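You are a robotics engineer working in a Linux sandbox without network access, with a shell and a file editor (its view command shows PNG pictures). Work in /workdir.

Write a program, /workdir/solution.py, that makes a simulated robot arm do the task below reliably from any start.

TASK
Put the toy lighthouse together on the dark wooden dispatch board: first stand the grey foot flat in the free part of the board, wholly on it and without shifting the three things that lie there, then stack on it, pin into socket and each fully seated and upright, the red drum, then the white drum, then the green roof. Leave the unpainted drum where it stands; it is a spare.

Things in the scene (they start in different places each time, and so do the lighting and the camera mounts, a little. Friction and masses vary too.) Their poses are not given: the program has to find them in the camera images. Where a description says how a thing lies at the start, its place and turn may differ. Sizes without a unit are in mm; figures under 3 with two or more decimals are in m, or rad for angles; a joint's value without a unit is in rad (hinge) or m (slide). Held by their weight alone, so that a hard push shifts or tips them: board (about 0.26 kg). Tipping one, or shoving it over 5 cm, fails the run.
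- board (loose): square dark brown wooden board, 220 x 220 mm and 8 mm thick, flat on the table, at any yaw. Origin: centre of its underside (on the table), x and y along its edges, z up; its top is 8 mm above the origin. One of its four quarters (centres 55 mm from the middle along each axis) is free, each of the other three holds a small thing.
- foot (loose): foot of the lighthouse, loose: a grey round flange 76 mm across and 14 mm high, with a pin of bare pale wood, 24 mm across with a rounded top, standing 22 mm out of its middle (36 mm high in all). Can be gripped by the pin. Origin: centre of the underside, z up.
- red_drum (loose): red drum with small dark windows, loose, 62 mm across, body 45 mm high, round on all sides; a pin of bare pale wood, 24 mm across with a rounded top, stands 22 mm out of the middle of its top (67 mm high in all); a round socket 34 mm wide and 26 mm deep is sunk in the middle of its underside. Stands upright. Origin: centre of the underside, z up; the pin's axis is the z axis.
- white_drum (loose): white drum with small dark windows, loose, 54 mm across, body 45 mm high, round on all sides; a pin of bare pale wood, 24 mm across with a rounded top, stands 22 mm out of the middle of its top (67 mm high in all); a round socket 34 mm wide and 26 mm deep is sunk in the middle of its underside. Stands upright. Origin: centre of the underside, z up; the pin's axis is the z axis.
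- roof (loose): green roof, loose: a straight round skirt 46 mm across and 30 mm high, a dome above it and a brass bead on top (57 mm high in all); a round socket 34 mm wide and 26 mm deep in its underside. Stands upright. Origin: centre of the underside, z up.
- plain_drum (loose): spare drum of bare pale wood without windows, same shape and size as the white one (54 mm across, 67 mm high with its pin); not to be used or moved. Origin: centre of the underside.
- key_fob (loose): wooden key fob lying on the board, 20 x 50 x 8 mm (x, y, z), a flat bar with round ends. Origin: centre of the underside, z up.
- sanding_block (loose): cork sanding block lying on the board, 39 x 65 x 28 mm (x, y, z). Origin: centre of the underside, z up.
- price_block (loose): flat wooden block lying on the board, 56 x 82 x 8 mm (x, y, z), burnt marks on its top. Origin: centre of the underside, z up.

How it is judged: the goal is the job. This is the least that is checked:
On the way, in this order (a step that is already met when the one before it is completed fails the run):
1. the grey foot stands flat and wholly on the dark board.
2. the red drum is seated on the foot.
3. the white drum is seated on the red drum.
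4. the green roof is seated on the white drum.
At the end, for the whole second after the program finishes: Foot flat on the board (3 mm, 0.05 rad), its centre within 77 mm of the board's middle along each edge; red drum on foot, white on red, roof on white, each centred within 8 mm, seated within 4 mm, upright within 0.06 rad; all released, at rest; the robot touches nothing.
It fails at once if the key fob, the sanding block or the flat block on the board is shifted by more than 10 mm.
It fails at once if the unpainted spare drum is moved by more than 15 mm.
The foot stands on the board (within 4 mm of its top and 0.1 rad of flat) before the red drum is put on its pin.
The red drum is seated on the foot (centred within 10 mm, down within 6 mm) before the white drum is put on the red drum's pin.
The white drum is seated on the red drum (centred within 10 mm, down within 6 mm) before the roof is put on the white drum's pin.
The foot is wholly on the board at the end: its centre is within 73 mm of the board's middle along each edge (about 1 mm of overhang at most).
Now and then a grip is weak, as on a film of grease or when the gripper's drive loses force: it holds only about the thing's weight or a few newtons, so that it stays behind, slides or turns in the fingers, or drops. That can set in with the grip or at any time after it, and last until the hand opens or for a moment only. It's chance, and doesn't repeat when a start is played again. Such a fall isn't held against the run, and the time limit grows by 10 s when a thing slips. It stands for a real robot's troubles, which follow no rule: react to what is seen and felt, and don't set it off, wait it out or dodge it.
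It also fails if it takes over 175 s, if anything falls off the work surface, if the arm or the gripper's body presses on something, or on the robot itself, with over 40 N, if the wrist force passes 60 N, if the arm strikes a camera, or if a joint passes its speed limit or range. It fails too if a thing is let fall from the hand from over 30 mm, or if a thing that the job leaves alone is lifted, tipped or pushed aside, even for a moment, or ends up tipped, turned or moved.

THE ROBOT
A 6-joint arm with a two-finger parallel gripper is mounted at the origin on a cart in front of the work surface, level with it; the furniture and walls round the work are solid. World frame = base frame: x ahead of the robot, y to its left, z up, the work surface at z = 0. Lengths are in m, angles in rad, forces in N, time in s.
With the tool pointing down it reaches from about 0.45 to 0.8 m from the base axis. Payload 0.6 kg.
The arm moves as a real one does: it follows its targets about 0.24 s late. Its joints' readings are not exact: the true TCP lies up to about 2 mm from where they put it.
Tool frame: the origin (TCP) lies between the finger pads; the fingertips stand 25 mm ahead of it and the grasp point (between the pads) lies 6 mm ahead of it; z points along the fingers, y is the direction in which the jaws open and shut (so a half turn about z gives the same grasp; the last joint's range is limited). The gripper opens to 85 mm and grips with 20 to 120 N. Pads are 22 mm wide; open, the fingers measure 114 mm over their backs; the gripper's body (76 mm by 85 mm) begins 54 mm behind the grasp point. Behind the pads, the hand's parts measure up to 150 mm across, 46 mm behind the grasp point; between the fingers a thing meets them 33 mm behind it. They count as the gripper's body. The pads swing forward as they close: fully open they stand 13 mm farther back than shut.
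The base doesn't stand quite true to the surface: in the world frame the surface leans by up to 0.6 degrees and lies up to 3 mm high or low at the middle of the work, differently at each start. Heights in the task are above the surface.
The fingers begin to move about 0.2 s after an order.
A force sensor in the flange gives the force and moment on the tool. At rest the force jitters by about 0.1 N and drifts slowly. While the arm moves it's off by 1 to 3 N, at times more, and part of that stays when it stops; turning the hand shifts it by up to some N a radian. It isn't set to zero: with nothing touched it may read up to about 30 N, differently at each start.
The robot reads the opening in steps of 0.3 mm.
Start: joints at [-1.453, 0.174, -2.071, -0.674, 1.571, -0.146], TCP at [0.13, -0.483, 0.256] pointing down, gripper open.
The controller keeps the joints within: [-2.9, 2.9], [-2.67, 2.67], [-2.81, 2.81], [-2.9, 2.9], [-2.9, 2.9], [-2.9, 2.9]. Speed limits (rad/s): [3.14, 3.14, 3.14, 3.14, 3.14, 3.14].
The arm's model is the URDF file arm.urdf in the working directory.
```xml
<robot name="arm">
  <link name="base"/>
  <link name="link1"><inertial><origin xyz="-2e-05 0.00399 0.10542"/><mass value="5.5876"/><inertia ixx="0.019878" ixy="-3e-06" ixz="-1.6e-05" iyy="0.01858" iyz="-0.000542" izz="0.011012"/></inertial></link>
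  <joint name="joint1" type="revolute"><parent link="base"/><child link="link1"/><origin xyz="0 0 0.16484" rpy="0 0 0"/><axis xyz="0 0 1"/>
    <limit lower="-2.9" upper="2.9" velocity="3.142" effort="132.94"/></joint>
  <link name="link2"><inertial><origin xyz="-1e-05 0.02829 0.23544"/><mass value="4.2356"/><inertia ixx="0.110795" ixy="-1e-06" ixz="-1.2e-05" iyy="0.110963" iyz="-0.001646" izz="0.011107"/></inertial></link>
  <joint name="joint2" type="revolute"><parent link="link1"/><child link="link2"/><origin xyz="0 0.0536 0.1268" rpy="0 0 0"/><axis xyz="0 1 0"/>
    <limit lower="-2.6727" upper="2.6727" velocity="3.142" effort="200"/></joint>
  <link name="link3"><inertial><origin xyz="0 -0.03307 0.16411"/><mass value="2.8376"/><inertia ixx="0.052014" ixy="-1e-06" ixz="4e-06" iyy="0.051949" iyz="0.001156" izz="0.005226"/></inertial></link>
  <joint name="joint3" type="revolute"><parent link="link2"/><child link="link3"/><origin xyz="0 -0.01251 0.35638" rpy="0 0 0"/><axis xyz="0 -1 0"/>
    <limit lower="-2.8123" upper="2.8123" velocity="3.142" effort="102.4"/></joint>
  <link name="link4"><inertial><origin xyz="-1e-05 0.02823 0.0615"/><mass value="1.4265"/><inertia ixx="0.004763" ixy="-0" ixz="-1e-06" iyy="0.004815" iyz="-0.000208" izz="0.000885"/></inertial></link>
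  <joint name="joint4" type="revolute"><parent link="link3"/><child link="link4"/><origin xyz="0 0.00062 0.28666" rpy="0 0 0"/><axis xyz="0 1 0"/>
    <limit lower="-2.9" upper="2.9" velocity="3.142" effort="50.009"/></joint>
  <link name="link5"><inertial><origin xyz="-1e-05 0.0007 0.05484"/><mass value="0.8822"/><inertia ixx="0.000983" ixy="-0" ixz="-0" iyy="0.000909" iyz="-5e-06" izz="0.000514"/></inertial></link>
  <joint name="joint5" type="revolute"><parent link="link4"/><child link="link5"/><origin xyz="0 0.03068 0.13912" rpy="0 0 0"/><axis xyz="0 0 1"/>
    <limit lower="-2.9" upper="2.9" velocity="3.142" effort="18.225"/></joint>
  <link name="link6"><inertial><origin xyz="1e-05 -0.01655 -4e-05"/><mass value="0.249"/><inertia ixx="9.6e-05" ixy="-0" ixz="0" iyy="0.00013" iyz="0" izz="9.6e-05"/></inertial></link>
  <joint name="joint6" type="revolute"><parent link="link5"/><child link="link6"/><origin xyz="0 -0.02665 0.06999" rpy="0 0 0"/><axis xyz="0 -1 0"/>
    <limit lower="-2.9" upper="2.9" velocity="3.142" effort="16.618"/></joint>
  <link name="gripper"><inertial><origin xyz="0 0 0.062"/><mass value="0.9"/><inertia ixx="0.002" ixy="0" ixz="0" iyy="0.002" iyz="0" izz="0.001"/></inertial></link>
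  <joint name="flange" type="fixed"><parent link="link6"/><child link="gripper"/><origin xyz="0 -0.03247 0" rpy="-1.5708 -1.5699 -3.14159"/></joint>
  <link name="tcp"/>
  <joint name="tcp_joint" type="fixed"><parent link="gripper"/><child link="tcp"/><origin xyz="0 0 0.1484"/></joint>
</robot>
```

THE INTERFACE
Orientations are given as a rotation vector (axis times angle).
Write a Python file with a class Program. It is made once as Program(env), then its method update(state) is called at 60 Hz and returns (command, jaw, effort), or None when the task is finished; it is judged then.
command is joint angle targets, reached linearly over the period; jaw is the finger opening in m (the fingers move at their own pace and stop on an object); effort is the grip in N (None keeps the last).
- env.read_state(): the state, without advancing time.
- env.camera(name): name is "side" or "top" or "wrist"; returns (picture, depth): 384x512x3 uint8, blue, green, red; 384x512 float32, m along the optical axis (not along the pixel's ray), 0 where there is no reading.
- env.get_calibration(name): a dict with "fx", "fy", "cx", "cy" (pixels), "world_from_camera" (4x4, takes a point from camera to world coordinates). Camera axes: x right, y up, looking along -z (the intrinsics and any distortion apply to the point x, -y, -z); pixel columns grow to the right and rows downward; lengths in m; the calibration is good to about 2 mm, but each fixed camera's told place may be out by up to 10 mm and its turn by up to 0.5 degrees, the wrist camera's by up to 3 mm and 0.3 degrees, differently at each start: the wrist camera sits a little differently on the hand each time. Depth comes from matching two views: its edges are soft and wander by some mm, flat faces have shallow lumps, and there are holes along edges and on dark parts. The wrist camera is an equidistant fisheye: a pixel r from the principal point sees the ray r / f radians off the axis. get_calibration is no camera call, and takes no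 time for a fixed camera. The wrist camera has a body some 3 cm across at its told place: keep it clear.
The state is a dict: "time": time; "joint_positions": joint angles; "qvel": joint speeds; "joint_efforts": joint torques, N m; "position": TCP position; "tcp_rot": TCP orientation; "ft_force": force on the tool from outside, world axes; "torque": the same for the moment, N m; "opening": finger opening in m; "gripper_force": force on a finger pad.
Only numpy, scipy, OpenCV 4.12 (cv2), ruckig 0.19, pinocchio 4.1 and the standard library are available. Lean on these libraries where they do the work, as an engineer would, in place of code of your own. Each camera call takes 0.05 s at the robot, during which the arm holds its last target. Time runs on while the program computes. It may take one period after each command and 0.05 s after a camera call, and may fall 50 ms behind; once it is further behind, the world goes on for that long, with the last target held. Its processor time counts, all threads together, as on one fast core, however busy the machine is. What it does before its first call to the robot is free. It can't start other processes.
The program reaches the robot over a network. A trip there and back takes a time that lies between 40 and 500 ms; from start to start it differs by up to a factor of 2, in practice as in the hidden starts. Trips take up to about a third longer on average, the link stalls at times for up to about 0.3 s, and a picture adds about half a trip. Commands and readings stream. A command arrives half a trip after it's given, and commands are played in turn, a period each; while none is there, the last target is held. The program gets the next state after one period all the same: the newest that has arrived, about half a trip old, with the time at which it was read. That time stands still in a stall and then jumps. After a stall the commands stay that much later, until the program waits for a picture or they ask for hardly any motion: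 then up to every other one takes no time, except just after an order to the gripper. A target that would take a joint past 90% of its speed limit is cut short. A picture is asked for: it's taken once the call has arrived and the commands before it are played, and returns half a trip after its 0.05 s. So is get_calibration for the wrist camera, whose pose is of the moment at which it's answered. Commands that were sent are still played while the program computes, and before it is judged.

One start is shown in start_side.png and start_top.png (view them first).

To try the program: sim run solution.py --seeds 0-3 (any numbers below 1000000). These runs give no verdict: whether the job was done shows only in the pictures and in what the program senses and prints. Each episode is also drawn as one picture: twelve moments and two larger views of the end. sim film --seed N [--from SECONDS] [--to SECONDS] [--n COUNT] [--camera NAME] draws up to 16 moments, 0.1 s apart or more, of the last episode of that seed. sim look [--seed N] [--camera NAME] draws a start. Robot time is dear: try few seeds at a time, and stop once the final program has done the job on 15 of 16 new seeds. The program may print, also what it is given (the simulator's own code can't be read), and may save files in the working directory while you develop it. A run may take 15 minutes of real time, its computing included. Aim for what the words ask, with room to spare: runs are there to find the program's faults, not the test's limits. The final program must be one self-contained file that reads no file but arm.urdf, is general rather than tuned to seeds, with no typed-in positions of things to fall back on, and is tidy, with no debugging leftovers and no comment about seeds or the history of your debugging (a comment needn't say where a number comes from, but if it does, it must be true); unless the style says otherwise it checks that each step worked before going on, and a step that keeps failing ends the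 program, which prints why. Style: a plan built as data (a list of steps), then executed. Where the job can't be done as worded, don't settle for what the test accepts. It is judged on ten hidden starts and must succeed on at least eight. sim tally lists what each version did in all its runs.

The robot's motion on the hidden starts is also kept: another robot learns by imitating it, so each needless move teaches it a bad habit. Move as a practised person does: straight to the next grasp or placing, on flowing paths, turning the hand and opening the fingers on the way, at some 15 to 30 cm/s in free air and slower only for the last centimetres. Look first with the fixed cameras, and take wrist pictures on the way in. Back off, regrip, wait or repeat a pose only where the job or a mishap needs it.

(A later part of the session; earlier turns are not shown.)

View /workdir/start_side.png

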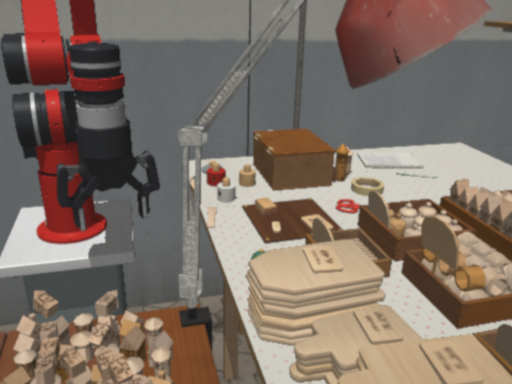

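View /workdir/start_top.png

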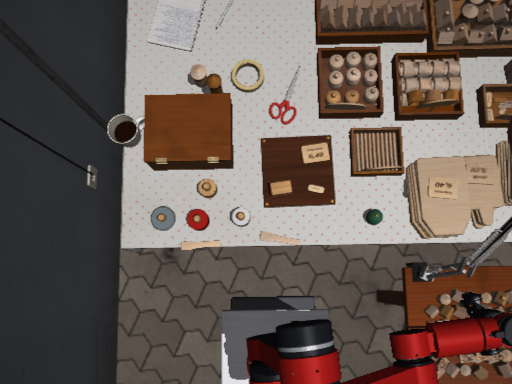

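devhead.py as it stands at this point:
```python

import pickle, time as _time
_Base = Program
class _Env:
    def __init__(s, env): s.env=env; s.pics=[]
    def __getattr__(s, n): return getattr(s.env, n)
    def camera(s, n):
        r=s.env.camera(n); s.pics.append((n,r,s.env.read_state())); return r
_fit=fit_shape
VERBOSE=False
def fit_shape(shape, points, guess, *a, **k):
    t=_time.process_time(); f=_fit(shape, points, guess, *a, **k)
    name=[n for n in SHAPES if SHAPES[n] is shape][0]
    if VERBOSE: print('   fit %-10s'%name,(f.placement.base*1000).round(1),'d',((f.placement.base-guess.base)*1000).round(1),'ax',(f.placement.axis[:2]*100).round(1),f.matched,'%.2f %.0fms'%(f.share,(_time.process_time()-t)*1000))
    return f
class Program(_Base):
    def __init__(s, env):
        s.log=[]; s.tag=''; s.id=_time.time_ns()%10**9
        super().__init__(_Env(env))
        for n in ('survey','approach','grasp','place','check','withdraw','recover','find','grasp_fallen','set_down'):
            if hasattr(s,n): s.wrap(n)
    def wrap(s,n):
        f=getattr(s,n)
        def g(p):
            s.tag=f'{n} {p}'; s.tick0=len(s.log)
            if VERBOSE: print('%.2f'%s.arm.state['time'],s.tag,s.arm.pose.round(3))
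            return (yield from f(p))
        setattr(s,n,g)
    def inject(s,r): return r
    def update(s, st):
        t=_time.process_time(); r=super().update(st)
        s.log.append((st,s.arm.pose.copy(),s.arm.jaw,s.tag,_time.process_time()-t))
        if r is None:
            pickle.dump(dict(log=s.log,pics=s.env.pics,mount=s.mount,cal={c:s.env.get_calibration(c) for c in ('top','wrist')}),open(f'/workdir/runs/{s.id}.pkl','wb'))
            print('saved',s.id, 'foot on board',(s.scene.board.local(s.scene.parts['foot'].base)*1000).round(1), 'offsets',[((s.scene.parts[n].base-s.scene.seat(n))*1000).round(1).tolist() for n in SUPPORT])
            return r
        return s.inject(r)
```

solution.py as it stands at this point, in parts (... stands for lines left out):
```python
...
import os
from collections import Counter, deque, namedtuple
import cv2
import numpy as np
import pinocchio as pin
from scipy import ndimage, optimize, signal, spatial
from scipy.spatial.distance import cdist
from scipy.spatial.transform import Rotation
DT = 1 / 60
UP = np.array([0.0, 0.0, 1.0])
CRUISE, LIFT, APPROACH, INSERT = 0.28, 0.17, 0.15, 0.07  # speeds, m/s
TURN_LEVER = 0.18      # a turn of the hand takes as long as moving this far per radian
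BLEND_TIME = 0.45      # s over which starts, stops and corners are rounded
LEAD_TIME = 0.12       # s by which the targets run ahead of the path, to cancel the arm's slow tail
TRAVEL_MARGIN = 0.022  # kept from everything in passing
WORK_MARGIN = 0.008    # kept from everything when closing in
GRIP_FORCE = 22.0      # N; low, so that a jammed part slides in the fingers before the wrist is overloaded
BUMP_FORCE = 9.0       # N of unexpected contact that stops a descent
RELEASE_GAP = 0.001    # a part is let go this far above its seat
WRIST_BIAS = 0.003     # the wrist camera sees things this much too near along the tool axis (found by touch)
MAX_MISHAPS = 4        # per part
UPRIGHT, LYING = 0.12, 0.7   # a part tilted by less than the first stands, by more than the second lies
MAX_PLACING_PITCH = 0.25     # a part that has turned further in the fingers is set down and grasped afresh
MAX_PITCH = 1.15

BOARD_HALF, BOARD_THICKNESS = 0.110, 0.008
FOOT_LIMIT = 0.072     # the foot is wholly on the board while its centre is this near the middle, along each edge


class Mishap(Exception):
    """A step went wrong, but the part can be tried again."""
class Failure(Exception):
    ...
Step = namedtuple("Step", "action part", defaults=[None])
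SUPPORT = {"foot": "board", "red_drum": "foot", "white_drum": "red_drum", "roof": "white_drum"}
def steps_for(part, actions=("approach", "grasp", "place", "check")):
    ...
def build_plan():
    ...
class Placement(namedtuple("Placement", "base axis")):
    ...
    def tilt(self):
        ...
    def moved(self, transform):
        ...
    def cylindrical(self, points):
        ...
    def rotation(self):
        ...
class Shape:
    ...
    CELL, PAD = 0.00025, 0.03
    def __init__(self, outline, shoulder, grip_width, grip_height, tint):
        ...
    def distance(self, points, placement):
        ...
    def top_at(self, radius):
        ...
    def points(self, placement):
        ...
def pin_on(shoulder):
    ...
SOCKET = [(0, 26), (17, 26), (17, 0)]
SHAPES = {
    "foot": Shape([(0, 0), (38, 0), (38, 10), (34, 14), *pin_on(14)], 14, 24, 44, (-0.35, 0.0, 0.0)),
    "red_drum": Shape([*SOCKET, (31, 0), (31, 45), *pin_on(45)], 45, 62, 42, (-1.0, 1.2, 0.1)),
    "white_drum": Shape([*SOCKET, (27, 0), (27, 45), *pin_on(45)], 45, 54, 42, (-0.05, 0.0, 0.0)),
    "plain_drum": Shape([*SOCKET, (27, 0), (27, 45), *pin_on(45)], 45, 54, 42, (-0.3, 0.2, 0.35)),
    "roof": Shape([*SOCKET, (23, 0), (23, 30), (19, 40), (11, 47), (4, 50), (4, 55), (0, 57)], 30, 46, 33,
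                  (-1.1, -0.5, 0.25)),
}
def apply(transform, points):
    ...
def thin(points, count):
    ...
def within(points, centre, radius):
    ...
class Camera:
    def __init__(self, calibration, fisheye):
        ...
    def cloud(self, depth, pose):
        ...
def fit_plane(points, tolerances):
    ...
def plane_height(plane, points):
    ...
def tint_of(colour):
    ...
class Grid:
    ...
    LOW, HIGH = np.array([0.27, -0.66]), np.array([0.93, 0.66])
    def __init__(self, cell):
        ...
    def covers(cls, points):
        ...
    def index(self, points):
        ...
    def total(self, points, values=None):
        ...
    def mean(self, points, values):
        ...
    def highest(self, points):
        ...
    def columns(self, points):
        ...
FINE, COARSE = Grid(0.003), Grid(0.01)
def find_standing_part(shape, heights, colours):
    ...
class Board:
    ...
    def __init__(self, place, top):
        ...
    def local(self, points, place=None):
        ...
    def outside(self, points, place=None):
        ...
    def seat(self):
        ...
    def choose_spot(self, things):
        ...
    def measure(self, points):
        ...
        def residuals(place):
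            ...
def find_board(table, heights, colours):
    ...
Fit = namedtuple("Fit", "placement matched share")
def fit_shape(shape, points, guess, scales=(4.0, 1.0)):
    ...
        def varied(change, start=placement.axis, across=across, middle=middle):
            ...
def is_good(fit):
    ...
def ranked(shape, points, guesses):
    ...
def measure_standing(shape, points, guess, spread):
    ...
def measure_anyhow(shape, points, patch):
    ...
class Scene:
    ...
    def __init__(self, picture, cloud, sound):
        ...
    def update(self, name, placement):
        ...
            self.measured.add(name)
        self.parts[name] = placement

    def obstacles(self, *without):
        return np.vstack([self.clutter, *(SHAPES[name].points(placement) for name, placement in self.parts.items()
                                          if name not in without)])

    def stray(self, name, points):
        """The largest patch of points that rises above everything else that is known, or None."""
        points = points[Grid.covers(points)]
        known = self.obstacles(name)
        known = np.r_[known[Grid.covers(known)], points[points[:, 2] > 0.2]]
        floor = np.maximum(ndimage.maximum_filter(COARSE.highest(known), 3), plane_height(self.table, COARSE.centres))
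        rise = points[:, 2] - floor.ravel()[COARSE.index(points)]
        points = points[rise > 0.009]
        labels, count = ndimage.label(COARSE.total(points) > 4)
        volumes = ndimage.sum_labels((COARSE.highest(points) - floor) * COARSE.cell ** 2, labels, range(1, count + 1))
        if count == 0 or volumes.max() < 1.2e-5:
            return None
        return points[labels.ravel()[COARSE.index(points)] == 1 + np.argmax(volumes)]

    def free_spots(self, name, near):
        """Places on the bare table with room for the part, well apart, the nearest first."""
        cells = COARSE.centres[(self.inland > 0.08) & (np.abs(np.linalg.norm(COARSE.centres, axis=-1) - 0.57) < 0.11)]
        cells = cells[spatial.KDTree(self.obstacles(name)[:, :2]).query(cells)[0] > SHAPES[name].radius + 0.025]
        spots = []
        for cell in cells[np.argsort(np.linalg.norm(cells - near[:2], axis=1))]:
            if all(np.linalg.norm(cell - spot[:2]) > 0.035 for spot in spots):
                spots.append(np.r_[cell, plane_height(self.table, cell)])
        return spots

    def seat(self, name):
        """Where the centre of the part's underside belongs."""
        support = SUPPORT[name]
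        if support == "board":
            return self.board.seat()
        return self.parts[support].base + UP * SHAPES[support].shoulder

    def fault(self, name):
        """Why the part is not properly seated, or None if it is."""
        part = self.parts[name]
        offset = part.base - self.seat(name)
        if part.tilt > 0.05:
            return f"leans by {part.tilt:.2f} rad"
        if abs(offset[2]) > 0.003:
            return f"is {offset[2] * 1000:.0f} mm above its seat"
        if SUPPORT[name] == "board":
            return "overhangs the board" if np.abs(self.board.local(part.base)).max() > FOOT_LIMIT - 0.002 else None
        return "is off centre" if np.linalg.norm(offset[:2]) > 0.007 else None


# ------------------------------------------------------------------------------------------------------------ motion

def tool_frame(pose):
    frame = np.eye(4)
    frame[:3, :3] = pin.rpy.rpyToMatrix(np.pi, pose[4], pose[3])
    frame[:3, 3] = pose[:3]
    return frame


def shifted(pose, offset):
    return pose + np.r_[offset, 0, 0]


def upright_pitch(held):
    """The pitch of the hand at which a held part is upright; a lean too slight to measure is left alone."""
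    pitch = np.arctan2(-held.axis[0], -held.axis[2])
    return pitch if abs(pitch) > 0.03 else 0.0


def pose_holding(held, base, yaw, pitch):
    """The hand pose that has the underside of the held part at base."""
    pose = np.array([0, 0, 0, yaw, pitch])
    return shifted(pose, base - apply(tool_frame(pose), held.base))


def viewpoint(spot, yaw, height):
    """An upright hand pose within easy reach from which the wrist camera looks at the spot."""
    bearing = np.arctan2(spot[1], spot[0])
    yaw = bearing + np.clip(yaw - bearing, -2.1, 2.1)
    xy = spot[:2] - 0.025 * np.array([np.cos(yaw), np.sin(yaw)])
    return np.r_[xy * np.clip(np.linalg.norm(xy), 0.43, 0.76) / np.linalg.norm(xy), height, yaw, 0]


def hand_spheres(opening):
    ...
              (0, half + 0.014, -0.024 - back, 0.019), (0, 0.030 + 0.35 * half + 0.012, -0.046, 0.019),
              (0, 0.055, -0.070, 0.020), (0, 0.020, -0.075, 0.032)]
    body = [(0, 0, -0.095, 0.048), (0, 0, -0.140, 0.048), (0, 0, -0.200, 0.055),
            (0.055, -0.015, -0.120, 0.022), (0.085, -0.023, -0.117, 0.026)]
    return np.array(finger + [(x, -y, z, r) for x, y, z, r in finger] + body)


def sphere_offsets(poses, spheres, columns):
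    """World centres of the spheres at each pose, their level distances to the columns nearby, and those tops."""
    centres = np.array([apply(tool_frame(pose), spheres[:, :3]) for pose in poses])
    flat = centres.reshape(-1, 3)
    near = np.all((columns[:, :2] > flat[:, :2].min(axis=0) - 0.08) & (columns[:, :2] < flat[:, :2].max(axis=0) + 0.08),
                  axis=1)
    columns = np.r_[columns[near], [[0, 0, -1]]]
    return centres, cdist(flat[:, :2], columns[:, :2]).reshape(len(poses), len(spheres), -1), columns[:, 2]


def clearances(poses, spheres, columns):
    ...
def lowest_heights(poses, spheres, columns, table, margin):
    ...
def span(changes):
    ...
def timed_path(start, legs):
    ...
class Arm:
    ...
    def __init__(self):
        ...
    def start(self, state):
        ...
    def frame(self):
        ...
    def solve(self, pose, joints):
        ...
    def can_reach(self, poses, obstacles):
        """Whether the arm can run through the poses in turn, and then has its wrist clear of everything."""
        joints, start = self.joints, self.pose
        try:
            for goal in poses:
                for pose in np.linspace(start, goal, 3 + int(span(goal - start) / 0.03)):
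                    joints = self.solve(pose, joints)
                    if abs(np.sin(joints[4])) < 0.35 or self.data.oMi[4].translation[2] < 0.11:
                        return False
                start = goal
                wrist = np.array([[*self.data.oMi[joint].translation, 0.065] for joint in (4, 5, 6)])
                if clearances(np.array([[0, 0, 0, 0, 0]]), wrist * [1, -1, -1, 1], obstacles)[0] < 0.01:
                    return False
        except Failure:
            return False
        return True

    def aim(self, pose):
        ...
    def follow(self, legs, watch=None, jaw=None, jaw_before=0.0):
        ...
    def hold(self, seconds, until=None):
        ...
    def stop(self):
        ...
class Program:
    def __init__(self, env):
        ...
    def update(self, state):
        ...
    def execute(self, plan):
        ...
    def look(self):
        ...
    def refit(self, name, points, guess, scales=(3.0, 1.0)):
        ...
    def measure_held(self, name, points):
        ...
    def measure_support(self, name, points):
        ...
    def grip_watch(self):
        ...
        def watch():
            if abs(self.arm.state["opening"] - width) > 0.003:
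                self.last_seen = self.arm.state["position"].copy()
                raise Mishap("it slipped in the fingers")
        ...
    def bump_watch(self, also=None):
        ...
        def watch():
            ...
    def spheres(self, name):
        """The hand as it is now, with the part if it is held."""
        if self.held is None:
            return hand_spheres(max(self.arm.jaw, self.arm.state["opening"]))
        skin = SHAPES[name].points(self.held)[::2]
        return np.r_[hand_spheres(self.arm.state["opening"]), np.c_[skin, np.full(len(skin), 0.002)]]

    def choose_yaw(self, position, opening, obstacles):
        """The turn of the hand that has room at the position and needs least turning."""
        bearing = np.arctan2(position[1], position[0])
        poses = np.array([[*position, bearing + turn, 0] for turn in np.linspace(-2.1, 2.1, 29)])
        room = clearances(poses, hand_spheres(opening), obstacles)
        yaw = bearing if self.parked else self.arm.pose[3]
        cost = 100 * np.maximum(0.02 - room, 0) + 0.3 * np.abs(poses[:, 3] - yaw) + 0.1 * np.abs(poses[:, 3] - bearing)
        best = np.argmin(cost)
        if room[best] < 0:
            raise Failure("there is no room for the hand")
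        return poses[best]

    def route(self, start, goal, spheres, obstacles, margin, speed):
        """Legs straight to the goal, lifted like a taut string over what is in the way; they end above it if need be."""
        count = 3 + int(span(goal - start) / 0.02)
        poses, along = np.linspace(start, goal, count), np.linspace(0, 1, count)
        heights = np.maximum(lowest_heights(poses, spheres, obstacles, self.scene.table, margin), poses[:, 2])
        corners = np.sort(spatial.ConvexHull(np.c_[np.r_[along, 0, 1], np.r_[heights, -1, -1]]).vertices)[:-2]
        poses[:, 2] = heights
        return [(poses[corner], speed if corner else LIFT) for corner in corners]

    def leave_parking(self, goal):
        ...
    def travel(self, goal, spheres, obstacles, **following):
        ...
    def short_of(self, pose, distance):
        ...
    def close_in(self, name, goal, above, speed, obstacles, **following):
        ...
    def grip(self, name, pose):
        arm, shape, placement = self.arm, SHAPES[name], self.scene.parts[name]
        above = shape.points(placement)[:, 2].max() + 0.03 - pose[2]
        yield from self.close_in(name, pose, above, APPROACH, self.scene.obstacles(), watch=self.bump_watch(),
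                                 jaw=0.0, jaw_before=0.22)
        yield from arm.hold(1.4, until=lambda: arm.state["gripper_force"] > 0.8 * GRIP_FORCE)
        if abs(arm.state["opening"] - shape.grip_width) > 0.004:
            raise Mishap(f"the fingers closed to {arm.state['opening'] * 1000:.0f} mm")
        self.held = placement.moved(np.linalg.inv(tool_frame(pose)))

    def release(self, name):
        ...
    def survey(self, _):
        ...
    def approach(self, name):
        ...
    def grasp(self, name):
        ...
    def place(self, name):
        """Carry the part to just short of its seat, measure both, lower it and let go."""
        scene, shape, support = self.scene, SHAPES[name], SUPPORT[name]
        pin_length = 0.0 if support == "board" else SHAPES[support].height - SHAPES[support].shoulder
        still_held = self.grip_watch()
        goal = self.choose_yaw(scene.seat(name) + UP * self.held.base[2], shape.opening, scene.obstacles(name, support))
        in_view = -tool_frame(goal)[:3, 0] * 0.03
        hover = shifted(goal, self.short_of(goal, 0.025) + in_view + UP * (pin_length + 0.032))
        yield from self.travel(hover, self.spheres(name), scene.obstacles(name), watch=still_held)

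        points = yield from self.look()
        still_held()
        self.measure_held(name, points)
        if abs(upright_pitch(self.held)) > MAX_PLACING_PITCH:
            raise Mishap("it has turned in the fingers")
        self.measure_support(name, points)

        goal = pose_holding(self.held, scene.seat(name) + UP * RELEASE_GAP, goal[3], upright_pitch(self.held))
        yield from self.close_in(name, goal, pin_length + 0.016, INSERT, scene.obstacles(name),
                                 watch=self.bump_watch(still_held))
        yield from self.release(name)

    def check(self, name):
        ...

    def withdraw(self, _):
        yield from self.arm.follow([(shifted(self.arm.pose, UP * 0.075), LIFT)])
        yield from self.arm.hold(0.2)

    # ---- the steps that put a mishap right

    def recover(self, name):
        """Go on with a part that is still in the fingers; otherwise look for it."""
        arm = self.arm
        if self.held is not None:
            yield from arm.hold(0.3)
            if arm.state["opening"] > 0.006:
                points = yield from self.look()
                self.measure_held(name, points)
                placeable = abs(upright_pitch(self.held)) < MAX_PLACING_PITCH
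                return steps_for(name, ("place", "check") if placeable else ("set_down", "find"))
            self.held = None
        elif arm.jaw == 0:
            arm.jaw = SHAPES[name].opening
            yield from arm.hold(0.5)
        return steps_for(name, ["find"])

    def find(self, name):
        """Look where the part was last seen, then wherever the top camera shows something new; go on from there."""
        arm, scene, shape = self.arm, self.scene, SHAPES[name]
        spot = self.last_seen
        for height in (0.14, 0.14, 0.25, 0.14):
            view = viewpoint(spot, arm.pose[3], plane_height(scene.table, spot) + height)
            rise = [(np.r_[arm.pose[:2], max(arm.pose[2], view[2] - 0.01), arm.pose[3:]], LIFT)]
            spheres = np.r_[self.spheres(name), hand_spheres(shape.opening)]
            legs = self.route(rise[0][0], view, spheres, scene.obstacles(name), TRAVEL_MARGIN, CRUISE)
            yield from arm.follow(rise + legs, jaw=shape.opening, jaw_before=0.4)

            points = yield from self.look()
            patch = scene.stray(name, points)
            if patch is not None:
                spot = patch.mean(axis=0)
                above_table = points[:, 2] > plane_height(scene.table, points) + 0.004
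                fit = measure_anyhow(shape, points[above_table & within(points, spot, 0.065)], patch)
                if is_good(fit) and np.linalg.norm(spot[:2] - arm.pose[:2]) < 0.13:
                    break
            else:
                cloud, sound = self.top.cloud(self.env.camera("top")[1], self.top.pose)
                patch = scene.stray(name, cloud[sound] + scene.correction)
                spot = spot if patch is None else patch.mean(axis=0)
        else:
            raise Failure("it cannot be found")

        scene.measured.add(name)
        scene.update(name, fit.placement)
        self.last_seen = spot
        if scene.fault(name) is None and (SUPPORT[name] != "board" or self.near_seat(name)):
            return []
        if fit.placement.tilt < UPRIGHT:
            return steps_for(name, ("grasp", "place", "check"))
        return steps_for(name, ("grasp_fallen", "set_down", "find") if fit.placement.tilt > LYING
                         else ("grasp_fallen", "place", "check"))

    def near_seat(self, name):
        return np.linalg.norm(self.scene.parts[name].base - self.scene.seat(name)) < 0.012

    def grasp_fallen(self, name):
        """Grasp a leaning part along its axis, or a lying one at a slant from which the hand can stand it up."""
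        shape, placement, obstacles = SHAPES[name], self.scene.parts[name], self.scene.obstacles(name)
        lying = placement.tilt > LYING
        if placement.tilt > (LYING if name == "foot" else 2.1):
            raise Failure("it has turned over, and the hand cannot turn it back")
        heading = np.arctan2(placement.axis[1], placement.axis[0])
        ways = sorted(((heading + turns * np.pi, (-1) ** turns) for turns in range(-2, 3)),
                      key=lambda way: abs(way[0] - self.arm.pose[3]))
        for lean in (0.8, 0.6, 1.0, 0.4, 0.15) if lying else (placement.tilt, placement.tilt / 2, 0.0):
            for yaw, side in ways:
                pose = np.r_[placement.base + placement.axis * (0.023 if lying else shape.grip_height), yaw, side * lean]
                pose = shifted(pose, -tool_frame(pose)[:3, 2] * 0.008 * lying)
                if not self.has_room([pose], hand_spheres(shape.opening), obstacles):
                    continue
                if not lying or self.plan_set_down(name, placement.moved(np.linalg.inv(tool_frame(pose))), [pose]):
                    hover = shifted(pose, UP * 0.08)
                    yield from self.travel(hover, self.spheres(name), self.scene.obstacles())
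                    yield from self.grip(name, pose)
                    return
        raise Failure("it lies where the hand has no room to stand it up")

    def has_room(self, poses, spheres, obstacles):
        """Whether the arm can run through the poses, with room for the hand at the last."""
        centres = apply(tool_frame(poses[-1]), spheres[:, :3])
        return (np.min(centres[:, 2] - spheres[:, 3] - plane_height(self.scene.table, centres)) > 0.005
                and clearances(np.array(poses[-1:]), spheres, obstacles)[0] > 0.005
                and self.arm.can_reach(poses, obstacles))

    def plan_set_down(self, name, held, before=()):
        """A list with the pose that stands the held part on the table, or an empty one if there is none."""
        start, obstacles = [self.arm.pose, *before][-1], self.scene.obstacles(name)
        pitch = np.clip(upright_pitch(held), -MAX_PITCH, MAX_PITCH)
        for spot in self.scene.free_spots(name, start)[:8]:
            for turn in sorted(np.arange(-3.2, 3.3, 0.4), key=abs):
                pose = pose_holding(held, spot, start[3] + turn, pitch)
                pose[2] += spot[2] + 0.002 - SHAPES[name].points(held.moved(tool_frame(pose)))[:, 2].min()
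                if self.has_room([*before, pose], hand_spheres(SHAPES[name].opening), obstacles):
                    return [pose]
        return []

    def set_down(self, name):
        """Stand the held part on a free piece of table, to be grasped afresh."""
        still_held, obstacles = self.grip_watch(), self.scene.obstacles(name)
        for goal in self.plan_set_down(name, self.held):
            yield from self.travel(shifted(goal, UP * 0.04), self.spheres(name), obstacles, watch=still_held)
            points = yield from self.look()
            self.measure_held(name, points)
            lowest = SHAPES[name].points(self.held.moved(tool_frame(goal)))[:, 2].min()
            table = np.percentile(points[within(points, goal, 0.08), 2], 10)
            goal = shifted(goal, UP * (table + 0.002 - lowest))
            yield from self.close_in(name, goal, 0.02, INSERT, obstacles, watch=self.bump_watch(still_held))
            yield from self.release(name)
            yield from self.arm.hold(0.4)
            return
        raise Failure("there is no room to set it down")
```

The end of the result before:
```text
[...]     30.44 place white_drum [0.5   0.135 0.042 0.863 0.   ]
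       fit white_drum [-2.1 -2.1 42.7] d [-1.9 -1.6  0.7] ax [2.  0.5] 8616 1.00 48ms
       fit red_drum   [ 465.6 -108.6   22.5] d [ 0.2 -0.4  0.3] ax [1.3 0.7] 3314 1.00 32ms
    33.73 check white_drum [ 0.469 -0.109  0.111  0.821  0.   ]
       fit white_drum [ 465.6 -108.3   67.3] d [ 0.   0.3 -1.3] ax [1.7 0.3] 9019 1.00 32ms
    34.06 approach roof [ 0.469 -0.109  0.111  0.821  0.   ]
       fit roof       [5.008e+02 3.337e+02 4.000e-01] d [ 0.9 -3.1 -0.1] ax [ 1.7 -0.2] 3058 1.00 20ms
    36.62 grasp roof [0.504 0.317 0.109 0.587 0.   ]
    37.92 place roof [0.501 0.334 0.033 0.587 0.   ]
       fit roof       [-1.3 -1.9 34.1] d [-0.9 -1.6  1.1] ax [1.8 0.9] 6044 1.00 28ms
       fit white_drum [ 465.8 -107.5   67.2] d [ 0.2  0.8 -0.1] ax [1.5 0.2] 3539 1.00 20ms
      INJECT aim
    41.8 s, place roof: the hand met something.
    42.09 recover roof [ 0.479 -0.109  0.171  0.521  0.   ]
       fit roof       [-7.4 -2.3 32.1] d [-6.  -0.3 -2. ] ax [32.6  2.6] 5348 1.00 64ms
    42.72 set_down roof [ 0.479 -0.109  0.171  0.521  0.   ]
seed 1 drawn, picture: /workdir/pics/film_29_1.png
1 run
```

```bash
cd /workdir; cat > ed.py <<'E'
s=open('solution.py').read()
def rep(a,b):
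    global s
    assert s.count(a)==1,(s.count(a),a)
    s=s.replace(a,b)
def between(a,b,new):
    global s
    i=s.index(a); j=s.index(b,i) if b else len(s)
    s=s[:i]+new+s[j:]
def save(): open('solution.py','w').write(s)
E
python3 - <<'E'
exec(open('ed.py').read())
between("def sphere_offsets(","def span(",'''def sphere_centres(poses, spheres):
    """World positions of the spheres, indexed by pose and sphere."""
    return np.array([apply(tool_frame(pose), spheres[:, :3]) for pose in poses])


def columns_near(centres, columns):
    """Level distances from each centre to the columns around them, and the tops of those columns."""
    flat = centres.reshape(-1, 3)[:, :2]
    near = np.all((columns[:, :2] > flat.min(axis=0) - 0.08) & (columns[:, :2] < flat.max(axis=0) + 0.08), axis=1)
    return cdist(flat, columns[near, :2]).reshape(*centres.shape[:-1], near.sum()), columns[near, 2]


def clearance(centres, radii, columns):
    """The least gap between a set of spheres and the columns."""
    level, tops = columns_near(centres, columns)
    above = np.maximum(centres[..., 2:] - tops, 0)
    return (np.sqrt(np.min(level ** 2 + above ** 2, axis=-1, initial=1.0)) - radii).min(axis=-1)


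def lowest_heights(poses, spheres, columns, table, margin):
    """The lowest z at which each pose keeps the spheres a margin away from the columns and the table."""
    centres, reach = sphere_centres(poses, spheres), spheres[:, 3] + margin
    level, tops = columns_near(centres, columns)
    need = plane_height(table, centres) + reach
    pose, sphere, column = np.nonzero(level < reach[:, None])
    np.maximum.at(need, (pose, sphere), tops[column] + np.sqrt(reach[sphere] ** 2 - level[pose, sphere, column] ** 2))
    return poses[:, 2] + (need - centres[..., 2]).max(axis=1)


''')
rep('''                wrist = np.array([[*self.data.oMi[joint].translation, 0.065] for joint in (4, 5, 6)])
                if clearances(np.array([[0, 0, 0, 0, 0]]), wrist * [1, -1, -1, 1], obstacles)[0] < 0.01:''','''                wrist = np.array([self.data.oMi[joint].translation for joint in (4, 5, 6)])
                if clearance(wrist, 0.065, obstacles) < 0.01:''')
rep("        room = clearances(poses, hand_spheres(opening), obstacles)\n","        spheres = hand_spheres(opening)\n        room = clearance(sphere_centres(poses, spheres), spheres[:, 3], obstacles)\n")
rep("clearances(np.array(poses[-1:]), spheres, obstacles)[0] > 0.005","clearance(centres, spheres[:, 3], obstacles) > 0.005")
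rep('''        yield from arm.hold(1.4, until=lambda: arm.state["gripper_force"] > 0.8 * GRIP_FORCE)
''','''        yield from arm.hold(1.5, until=lambda: arm.state["gripper_force"] > TOUCH_FORCE
                            and arm.state["opening"] < shape.grip_width + 0.001)
''')
rep('''            if abs(self.arm.state["opening"] - width) > 0.003:
''','''            if abs(self.arm.state["opening"] - width) > 0.003 or self.arm.state["gripper_force"] < TOUCH_FORCE:
''')
rep("BUMP_FORCE = 9.0 ","TOUCH_FORCE = 0.02     # N on a pad that shows it is on something\nBUMP_FORCE = 9.0 ")
save()
E
cat >> inj.py <<'E'
    def place(s,name):
        f=FAULTS.get(name)
        if f and f[0]=='lay' and name not in s.done:
            s.done.add(name); obst=s.scene.obstacles(name); best=None
            for spot in s.scene.free_spots(name,s.arm.pose)[:12]:
                for yaw in np.arange(-2.6,2.7,0.2):
                    for pitch in (-1.1,1.1):
                        pose=pose_holding(s.held,spot,yaw,pitch); pl=s.held.moved(tool_frame(pose))
                        pose[2]+=spot[2]+0.003-SHAPES[name].points(pl)[:,2].min(); pose[:2]-=pl.axis[:2]*0.04
                        err=abs((np.arctan2(pl.axis[1],pl.axis[0])-f[1]+np.pi)%(2*np.pi)-np.pi)
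                        if (best is None or err<best[0]-0.15) and s.has_room([pose],hand_spheres(0.085),obst) and s.has_room([shifted(pose,UP*0.1)],hand_spheres(0.085),obst): best=(err,pose)
            print('  INJECT lay',best)
            yield from s.travel(shifted(best[1],UP*0.04),s.spheres(name),obst)
            yield from s.arm.follow([(best[1],0.07)])
            yield from s.release(name); yield from s.arm.hold(0.8)
            raise Mishap('injected')
        return (yield from super().place(name))
E
cat > mk.sh <<'E'
(cat solution.py; sed 's/^VERBOSE=False/VERBOSE=True; np.set_printoptions(suppress=True)/' devhead.py; echo "FAULTS=$1"; cat inj.py) > dev.py
E
sh mk.sh "{'red_drum':('lay',0.5),'white_drum':('open',40,5),'roof':('aim',np.array([0.011,0,0]))}"; sim run dev.py --seeds 1-1 | uniq -w 24
```

```text
seed 1: ran (44.92 s, 0.92 s of it while the program computed)
  peaks (forces smoothed over 0.04 s; joint_speed as a share of its limit): {'wrist_N': 7.8, 'joint_speed': 0.81}
  printed:
    0.07 survey None [ 0.13  -0.482  0.255 -1.308  0.005]
    0.53 approach foot [ 0.13  -0.482  0.255 -1.308  0.005]
       fit foot       [436.1 400.4   0.6] d [ 2.6 -0.1 -0.2] ax [1.3 0.6] 6057 0.98 47ms
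    5.26 grasp foot [0.421 0.394 0.119 0.768 0.   ]
    6.53 place foot [0.437 0.401 0.045 0.742 0.   ]
       fit foot       [-1.6 -1.7 44.6] d [-1.  -1.5  0.7] ax [1.7 0.6] 7354 1.00 32ms
    10.48 check foot [ 0.467 -0.109  0.054  0.678  0.   ]
       fit foot       [ 465.1 -108.6    8.3] d [-0.   0.1 -0.8] ax [1.5 0.5] 8460 1.00 28ms
    10.85 approach red_drum [ 0.467 -0.109  0.054  0.678  0.   ]
       fit red_drum   [426.6 219.4   0.7] d [-3.5  2.1  0. ] ax [1.4 0.4] 5483 1.00 32ms
    12.90 grasp red_drum [0.432 0.204 0.117 0.629 0.   ]
    14.20 place red_drum [0.427 0.22  0.043 0.625 0.   ]
      INJECT lay (np.float64(0.04763403176786252), array([ 0.42651097, -0.21407853,  0.04750789, -2.6       , -1.1       ]))
    19.7 s, place red_drum: injected.
    19.98 recover red_drum [ 0.427 -0.214  0.052 -2.6   -1.1  ]
    19.98 find red_drum [ 0.427 -0.214  0.052 -2.6   -1.1  ]
       fit red_drum   [ 404.7 -231.8   30. ] d [ 3.4  5.3 -1.1] ax [87.5 48.4] 4827 1.00 64ms
    21.90 grasp_fallen red_drum [ 0.447 -0.2    0.138 -2.565  0.   ]
    24.29 set_down red_drum [ 0.43  -0.218  0.036 -2.636 -0.8  ]
       fit red_drum   [18.5 -2.1 26.8] d [ 2.7 -2.1  2.1] ax [-68.7   1.1] 11675 1.00 24ms
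    28.94 find red_drum [ 0.43  -0.214  0.035  0.164  0.76 ]
       fit red_drum   [ 427.5 -212.2    0.6] d [ 5.8 -2.1 -0.6] ax [0.2 0.2] 4516 0.98 52ms
    30.75 grasp red_drum [ 0.406 -0.218  0.138  0.164  0.   ]
    32.41 place red_drum [ 0.428 -0.212  0.043  0.439  0.   ]
       fit red_drum   [-2.5 -2.3 42.5] d [-2.2 -2.3  0.5] ax [1.1 1. ] 10748 1.00 40ms
       fit foot       [ 465.  -107.3    7.8] d [-0.1  1.3 -0.5] ax [1.3 0.1] 7351 0.99 32ms
    35.27 check red_drum [ 0.468 -0.109  0.065  0.371  0.   ]
       fit red_drum   [ 465.3 -107.8   22.3] d [ 0.3 -0.5 -0.5] ax [ 1.3 -0.3] 11297 1.00 44ms
    35.59 approach white_drum [ 0.468 -0.109  0.065  0.371  0.   ]
       fit white_drum [502.3 144.8  -0.2] d [ 0.7  0.3 -0.2] ax [1.8 0.7] 4066 1.00 20ms
    37.45 grasp white_drum [0.499 0.119 0.116 0.869 0.   ]
    38.88 place white_drum [0.503 0.145 0.042 0.731 0.   ]
      INJECT white_drum ('open', 40, 5) 39.5417
    40.1 s, place white_drum: it slipped in the fingers.
    40.56 recover white_drum [ 0.445 -0.104  0.165  0.672  0.   ]
    40.86 find white_drum [ 0.445 -0.104  0.165  0.672  0.   ]
       fit white_drum [428.7  43.3 174.2] d [-12.1   9.6   4.2] ax [-2.6 -3. ] 322 0.90 68ms
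    43.22 grasp_fallen white_drum [0.43  0.019 0.14  0.672 0.   ]
    Stopped at grasp_fallen white_drum: it has turned over, and the hand cannot turn it back.
    saved 207953438 foot on board [-54.7  54.6] offsets [[-0.2, 1.4, -0.4], [0.3, -0.5, 0.5], [-29.7, 138.0, -17.9], [69.7, 306.6, -93.4]]
seed 1 drawn, picture: /workdir/pics/film_30_1.png
1 run
```

```bash
cd /workdir; sim film --seed 1 --from 39.6 --to 41.2 --n 12 --camera top; python3 - <<'E'
import pickle,cv2,numpy as np
d=pickle.load(open('runs/207953438.pkl','rb'))
print([(p[0],p[2]['time']) for p in d['pics'][-4:]])
cv2.imwrite('pics/w.png',np.hstack([p[1][0] for p in d['pics'][-3:]]))
E
ls -t pics | head -3
```

View /workdir/pics/w.png

```text
picture: /workdir/pics/part_0_1.png
[('wrist', 35.5917), ('wrist', 37.45), ('wrist', 42.2167), ('wrist', 43.2167)]
w.png
part_0_1.png
film_30_1.png
```

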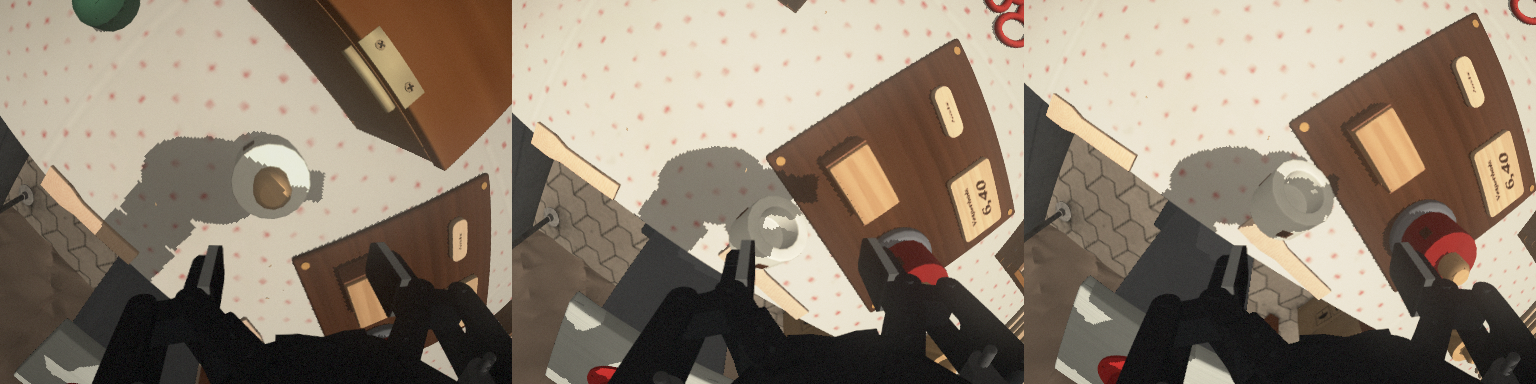

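View /workdir/pics/part_0_1.png

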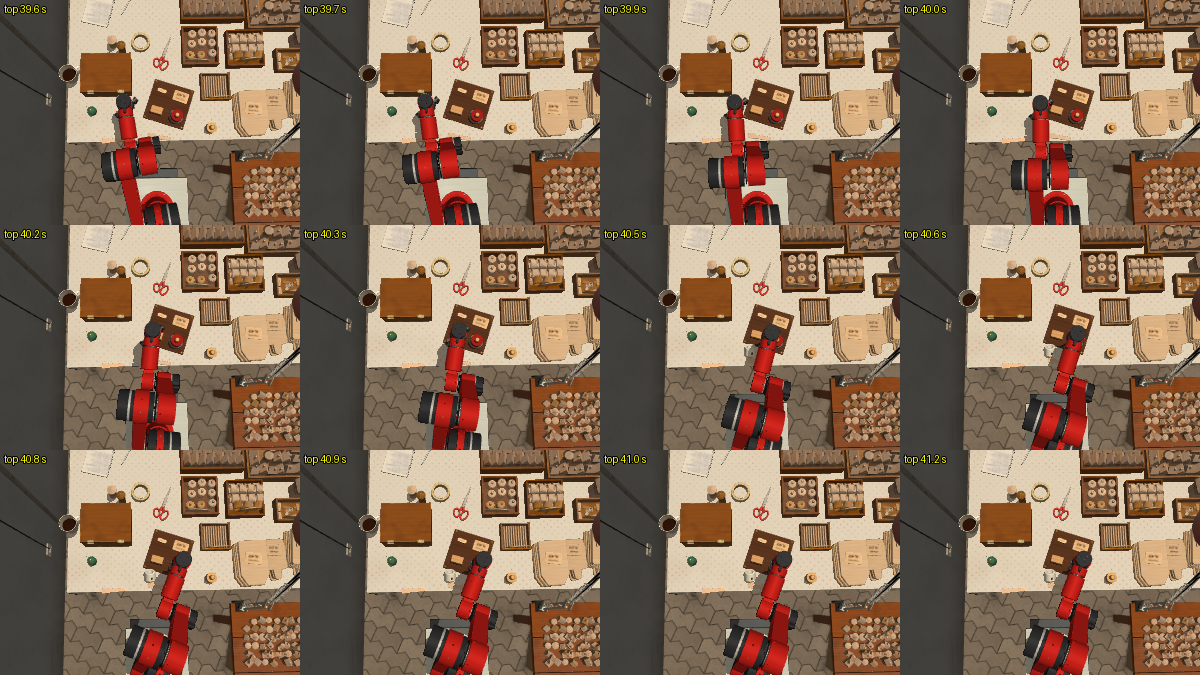

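```bash
cd /workdir; python3 - <<'E'
exec(open('ed.py').read())
between("    def stray(self","    def free_spots",'''    def strays(self, name, points):
        """Patches of the points that rise above everything else that is known, the largest first."""
        points = points[Grid.covers(points)]
        known = np.r_[self.obstacles(name), points[points[:, 2] > 0.2]]  # whatever is that high is the arm
        floor = ndimage.maximum_filter(COARSE.highest(known[Grid.covers(known)]), 3)
        floor = np.maximum(floor, plane_height(self.table, COARSE.centres))
        points = points[points[:, 2] > floor.ravel()[COARSE.index(points)] + 0.009]
        labels, count = ndimage.label(COARSE.total(points) > 4)
        volumes = ndimage.sum_labels((COARSE.highest(points) - floor) * COARSE.cell ** 2, labels, range(1, count + 1))
        labels = labels.ravel()[COARSE.index(points)]
        return [points[labels == index + 1] for index in np.argsort(-volumes)[:3] if volumes[index] > 1.2e-5]

''')
rep('''    def fault(self, name):
        """Why the part is not properly seated, or None if it is."""
        part = self.parts[name]
        offset = part.base - self.seat(name)
        if part.tilt > 0.05:
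            return f"leans by {part.tilt:.2f} rad"
        if abs(offset[2]) > 0.003:
            return f"is {offset[2] * 1000:.0f} mm above its seat"
        if SUPPORT[name] == "board":
            return "overhangs the board" if np.abs(self.board.local(part.base)).max() > FOOT_LIMIT - 0.002 else None
        return "is off centre" if np.linalg.norm(offset[:2]) > 0.007 else None
''','''    def fault(self, name):
        """Why the part is not properly seated, or None if it is."""
        part = self.parts[name]
        offset = part.base - self.seat(name)
        if part.tilt > SHAPES[name].most_tilt:
            return f"leans by {part.tilt:.2f} rad"
        if abs(offset[2]) > 0.003:
            return f"is {offset[2] * 1000:.0f} mm above its seat"
        if np.linalg.norm(offset[:2]) > 0.007:
            return f"is {np.linalg.norm(offset[:2]) * 1000:.0f} mm off centre"
        if SUPPORT[name] == "board" and np.abs(self.board.local(part.base)).max() > FOOT_LIMIT - 0.002:
            return "is too near the edge of the board"
        return None
'''.replace("SHAPES[name].most_tilt","0.06"))
between("def upright_pitch(","def pose_holding",'''def upright_pitch(held):
    """The pitch of the hand at which a held part is upright; a lean too slight to measure is left alone."""
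    pitch = np.arctan2(-held.axis[0], -held.axis[2])
    return pitch if abs(pitch) > 0.04 else 0.0


''')
between("    def choose_yaw(self","    def route(",'''    def choose_yaw(self, position, opening, obstacles):
        """The upright hand pose at the position that has room and needs least turning."""
        bearing = np.arctan2(position[1], position[0])
        yaw = bearing if self.parked else self.arm.pose[3]
        turns = np.r_[np.linspace(-MAX_TURN, MAX_TURN, 29), np.clip(yaw - bearing, -MAX_TURN, MAX_TURN)]
        poses, spheres = np.array([[*position, bearing + turn, 0] for turn in turns]), hand_spheres(opening)
        room = clearance(sphere_centres(poses, spheres), spheres[:, 3], obstacles)
        best = np.argmin(100 * np.maximum(0.02 - room, 0) + 0.3 * np.abs(poses[:, 3] - yaw) + 0.1 * np.abs(turns))
        if room[best] < 0:
            raise Failure("there is no room for the hand")
        return poses[best]

''')
rep("np.clip(yaw - bearing, -2.1, 2.1)","np.clip(yaw - bearing, -MAX_TURN, MAX_TURN)")
rep("MAX_PITCH = 1.15\n","MAX_TURN, MAX_PITCH = 2.1, 1.15  # of the hand, from facing away from the base and from pointing down\n")
rep("""                            and arm.state["opening"] < shape.grip_width + 0.001)
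""","""                            and arm.state["opening"] < shape.grip_width + 0.001)
        yield from arm.hold(0.05)
""")
rep("UP * (pin_length + 0.032)","UP * (pin_length + 0.027)")
between("    def recover(self",None,'''    def recover(self, name):
        """Go on with a part that is still held well, set down one that is held badly, or look for one that is gone."""
        arm, shape = self.arm, SHAPES[name]
        if self.held is not None:
            yield from arm.hold(0.2)
            if arm.state["opening"] > 0.006 and arm.state["gripper_force"] > TOUCH_FORCE:
                self.measure_held(name, (yield from self.look()))
                held_well = (abs(upright_pitch(self.held)) < MAX_PLACING_PITCH
                             and abs(arm.state["opening"] - shape.grip_width) < 0.004)
                return steps_for(name, ("place", "check") if held_well else ("set_down", "find"))
            self.held = None
        if arm.jaw == 0:
            arm.jaw = shape.opening
            yield from arm.hold(0.3 if arm.state["opening"] > 0.006 else 0)
        return steps_for(name, ["find"])

    def find(self, name):
        """Look where the part was last seen, then wherever the top camera shows something new; go on from there."""
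        scene, placement = self.scene, None
        for height in (0.14, 0.14, 0.25, 0.14):
            placement = yield from self.look_for(name, height)
            if placement is not None:
                break
        else:
            raise Failure("it cannot be found")
        scene.measured.add(name)
        scene.update(name, placement)
        if scene.fault(name) is None:
            return []
        if placement.tilt > LYING:
            return steps_for(name, ("grasp_lying", "set_down", "find"))
        return steps_for(name, ("grasp" if placement.tilt < UPRIGHT else "grasp_leaning", "place", "check"))

    def look_for(self, name, height):
        """One look for a lost part. Returns its placement, or None with last_seen moved to the best lead."""
        arm, scene, shape = self.arm, self.scene, SHAPES[name]
        view = viewpoint(self.last_seen, arm.pose[3], plane_height(scene.table, self.last_seen) + height)
        risen = np.r_[arm.pose[:2], max(arm.pose[2], view[2] - 0.01), arm.pose[3:]]
        on_the_pin = shape.points(Placement(scene.seat(name) + UP * 0.022, UP))
        legs = self.route(risen, view, self.spheres(name), np.r_[scene.obstacles(name), on_the_pin], TRAVEL_MARGIN, CRUISE)
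        yield from arm.follow([(risen, LIFT), *legs])

        points = yield from self.look()
        points = points[(points[:, 2] > plane_height(scene.table, points) + 0.004) & (points[:, 2] < arm.pose[2] - 0.03)]
        patches = scene.strays(name, points)
        for patch in patches:
            centre = patch.mean(axis=0)
            fit = measure_anyhow(shape, points[within(points, centre, 0.065)], patch)
            if is_good(fit):
                self.last_seen = centre
                return fit.placement if np.linalg.norm(centre[:2] - arm.pose[:2]) < 0.13 else None
        cloud, sound = self.top.cloud(self.env.camera("top")[1], self.top.pose)
        patches = patches or scene.strays(name, cloud[sound] + scene.correction)
        if patches:
            self.last_seen = patches[0].mean(axis=0)
        return None

    def slanted_grasps(self, name, placement, leans, height, before=()):
        """Grasps with room, the jaws level and across the part, the hand leaning the way its top points."""
        obstacles, spheres = self.scene.obstacles(name), hand_spheres(SHAPES[name].opening)
        heading, start = np.arctan2(placement.axis[1], placement.axis[0]), [self.arm.pose, *before][-1]
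        half_turns = sorted(range(-2, 3), key=lambda count: abs(heading + count * np.pi - start[3]))
        for lean in leans:
            for count in half_turns:
                pose = np.r_[placement.base + placement.axis * height, heading + count * np.pi, lean * (-1) ** count]
                if placement.tilt > LYING:
                    pose = shifted(pose, -tool_frame(pose)[:3, 2] * 0.008)  # keeps the fingertips off the table
                if self.has_room([*before, pose], spheres, obstacles):
                    yield pose

    def rests(self, name, held, upright, before=()):
        """Poses with room that stand the held part on the table, or else lay it there ready to be stood up."""
        shape, obstacles = SHAPES[name], self.scene.obstacles(name)
        start, spheres = [self.arm.pose, *before][-1], hand_spheres(shape.opening)
        wanted = upright_pitch(held)
        if not upright:
            wanted -= np.copysign(np.pi / 2, wanted)
        pitch = np.clip(wanted, -MAX_PITCH, MAX_PITCH)
        if abs(wanted - pitch) > 0.3:  # it would not rock back to rest
            return
        for spot in self.scene.free_spots(name, start)[:8]:
            for turn in sorted(np.arange(-3.2, 3.3, 0.4), key=abs):
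                pose = np.r_[spot, start[3] + turn, pitch]
                skin = shape.points(held.moved(tool_frame(pose)))
                pose = shifted(pose, spot - np.r_[skin[:, :2].mean(axis=0), skin[:, 2].min() - RELEASE_GAP])
                if self.has_room([*before, pose], spheres, obstacles) and (upright or list(
                        self.slanted_grasps(name, held.moved(tool_frame(pose)), [0.8], LYING_GRIP, [*before, pose]))):
                    yield pose

    def has_room(self, poses, spheres, obstacles):
        """Whether the arm can run through the poses, with room for the hand at the last."""
        centres = apply(tool_frame(poses[-1]), spheres[:, :3])
        return (np.min(centres[:, 2] - spheres[:, 3] - plane_height(self.scene.table, centres)) > 0.005
                and clearance(centres, spheres[:, 3], obstacles) > 0.005 and self.arm.can_reach(poses, obstacles))

    def grip_slanted(self, name, pose):
        yield from self.travel(shifted(pose, UP * 0.07), self.spheres(name), self.scene.obstacles())
        yield from self.grip(name, pose)

    def grasp_leaning(self, name):
        placement = self.scene.parts[name]
        leans = (placement.tilt, placement.tilt / 2, 0.0)
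        pose = next(self.slanted_grasps(name, placement, leans, SHAPES[name].grip_height), None)
        yield from self.grasp(name) if pose is None else self.grip_slanted(name, pose)

    def grasp_lying(self, name):
        """Grasp a fallen part so that it can be stood up, or failing that so that it can be laid down better."""
        if name == "foot":
            raise Failure("it has turned over, and its pin is out of reach")
        placement = self.scene.parts[name]
        for upright, leans in ((True, (0.8, 0.6, 1.0, 0.4, 0.15)), (False, (0.0, 0.4, 0.8, -0.4))):
            for pose in self.slanted_grasps(name, placement, leans, LYING_GRIP):
                held = placement.moved(np.linalg.inv(tool_frame(pose)))
                if next(self.rests(name, held, upright, [pose]), None) is not None:
                    return (yield from self.grip_slanted(name, pose))
        raise Failure("it lies where the hand has no room to stand it up")

    def set_down(self, name):
        """Put the held part on a free piece of table, to be grasped afresh."""
        still_held, scene = self.grip_watch(), self.scene
        goal = next(itertools.chain(self.rests(name, self.held, True), self.rests(name, self.held, False)), None)
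        if goal is None:
            raise Failure("there is no room to set it down")
        yield from self.travel(shifted(goal, UP * 0.03), self.spheres(name), scene.obstacles(name), watch=still_held)
        points = yield from self.look()
        still_held()
        self.measure_held(name, points)
        offsets = (points[:, 2] - plane_height(scene.table, points))[within(points, goal, 0.1)]
        table = plane_height(scene.table, goal) + np.median(np.r_[0, offsets[np.abs(offsets) < 0.007]])
        lowest = SHAPES[name].points(self.held.moved(tool_frame(goal)))[:, 2].min()
        yield from self.close_in(name, shifted(goal, UP * (table + 2 * RELEASE_GAP - lowest)), 0.015, INSERT,
                                 scene.obstacles(name), watch=self.bump_watch(still_held))
        yield from self.release(name)
        yield from self.arm.hold(0.3)
''')
rep("import os\n","import itertools\nimport os\n")
rep("MAX_PLACING_PITCH = 0.25 ","LYING_GRIP = 0.023           # a lying part is gripped this far along its axis\nMAX_PLACING_PITCH = 0.25 ")
rep("""        cloud, sound = self.top.cloud(self.env.camera("top")[1], self.top.pose)
        patches = patches or scene.strays(name, cloud[sound] + scene.correction)
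""","""        if not patches:
            cloud, sound = self.top.cloud(self.env.camera("top")[1], self.top.pose)
            patches = scene.strays(name, cloud[sound] + scene.correction)
""")
rep("        scene, placement = self.scene, None\n","        scene = self.scene\n")
save()
E
sed -i "s/'grasp_fallen'/'grasp_lying','grasp_leaning'/" devhead.py
sh mk.sh "{'foot':('open',60,6),'white_drum':('open',40,5),'roof':('aim',np.array([0.011,0,0]))}"; sim run dev.py --seeds 1-2 | uniq -w 24
```

```text
seed 1: ran (11.06 s, 0.4 s of it while the program computed)
  peaks (forces smoothed over 0.04 s; joint_speed as a share of its limit): {'wrist_N': 3.67, 'joint_speed': 0.29}
  printed:
    0.07 survey None [ 0.13  -0.482  0.255 -1.308  0.005]
    0.53 approach foot [ 0.13  -0.482  0.255 -1.308  0.005]
       fit foot       [436.1 400.4   0.6] d [ 2.6 -0.1 -0.2] ax [1.3 0.6] 6057 0.98 39ms
    5.26 grasp foot [0.421 0.394 0.119 0.768 0.   ]
    6.58 place foot [0.437 0.401 0.045 0.768 0.   ]
      INJECT foot ('open', 60, 6) 7.5667
    8.0 s, place foot: it slipped in the fingers.
    8.28 recover foot [0.441 0.136 0.14  0.72  0.   ]
    8.46 find foot [0.441 0.136 0.14  0.72  0.   ]
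       fit foot       [466.7 124.   22.2] d [19.9  5.   2.2] ax [-26.7 -14.8] 1065 0.53 52ms
    9.45 grasp_lying foot [0.422 0.19  0.139 0.72  0.   ]
    Stopped at grasp_lying foot: it has turned over, and its pin is out of reach.
    saved 951354827 foot on board [141.4 132.6] offsets [[-12.1, 212.1, 16.4], [-28.6, 117.5, -35.8], [75.0, -81.0, -46.2], [3.0, 192.0, -43.9]]
seed 2: ran (9.14 s, 0.41 s of it while the program computed)
  peaks (forces smoothed over 0.04 s; joint_speed as a share of its limit): {'wrist_N': 2.31, 'joint_speed': 0.37}
  printed:
    0.18 survey None [ 0.129 -0.478  0.248 -1.308  0.02 ]
    0.65 approach foot [ 0.129 -0.478  0.248 -1.308  0.02 ]
       fit foot       [ 408.3 -235.1   -3.2] d [ 1.8  0.4 -0.4] ax [ 0.4 -0.4] 5751 0.99 40ms
    3.27 grasp foot [ 0.403 -0.248  0.118 -0.513  0.   ]
    4.58 place foot [ 0.409 -0.235  0.041 -0.513  0.   ]
      INJECT foot ('open', 60, 6) 5.5417
       fit foot       [-1.9  0.8 44.9] d [-1.6  0.9  0.9] ax [1.2 0.2] 7526 1.00 28ms
    6.0 s, place foot: it slipped in the fingers.
    6.37 recover foot [ 0.479 -0.155  0.092 -0.592  0.   ]
    6.56 find foot [ 0.479 -0.155  0.092 -0.592  0.   ]
       fit foot       [ 470.4 -147.2   18.6] d [14.7 -0.4 -1.5] ax [-0.3 -0. ] 4453 0.77 71ms
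    7.60 grasp_lying foot [ 0.458 -0.141  0.138 -0.592  0.   ]
    Stopped at grasp_lying foot: it has turned over, and its pin is out of reach.
    saved 853010208 foot on board [-94.3 -23.9] offsets [[-49.7, 5.3, 13.0], [-58.9, 542.2, -30.3], [105.0, -27.0, -45.0], [-57.0, -270.0, -47.4]]
seed 1 drawn, picture: /workdir/pics/film_32_1.png
seed 2 drawn, picture: /workdir/pics/film_32_2.png
2 run
```

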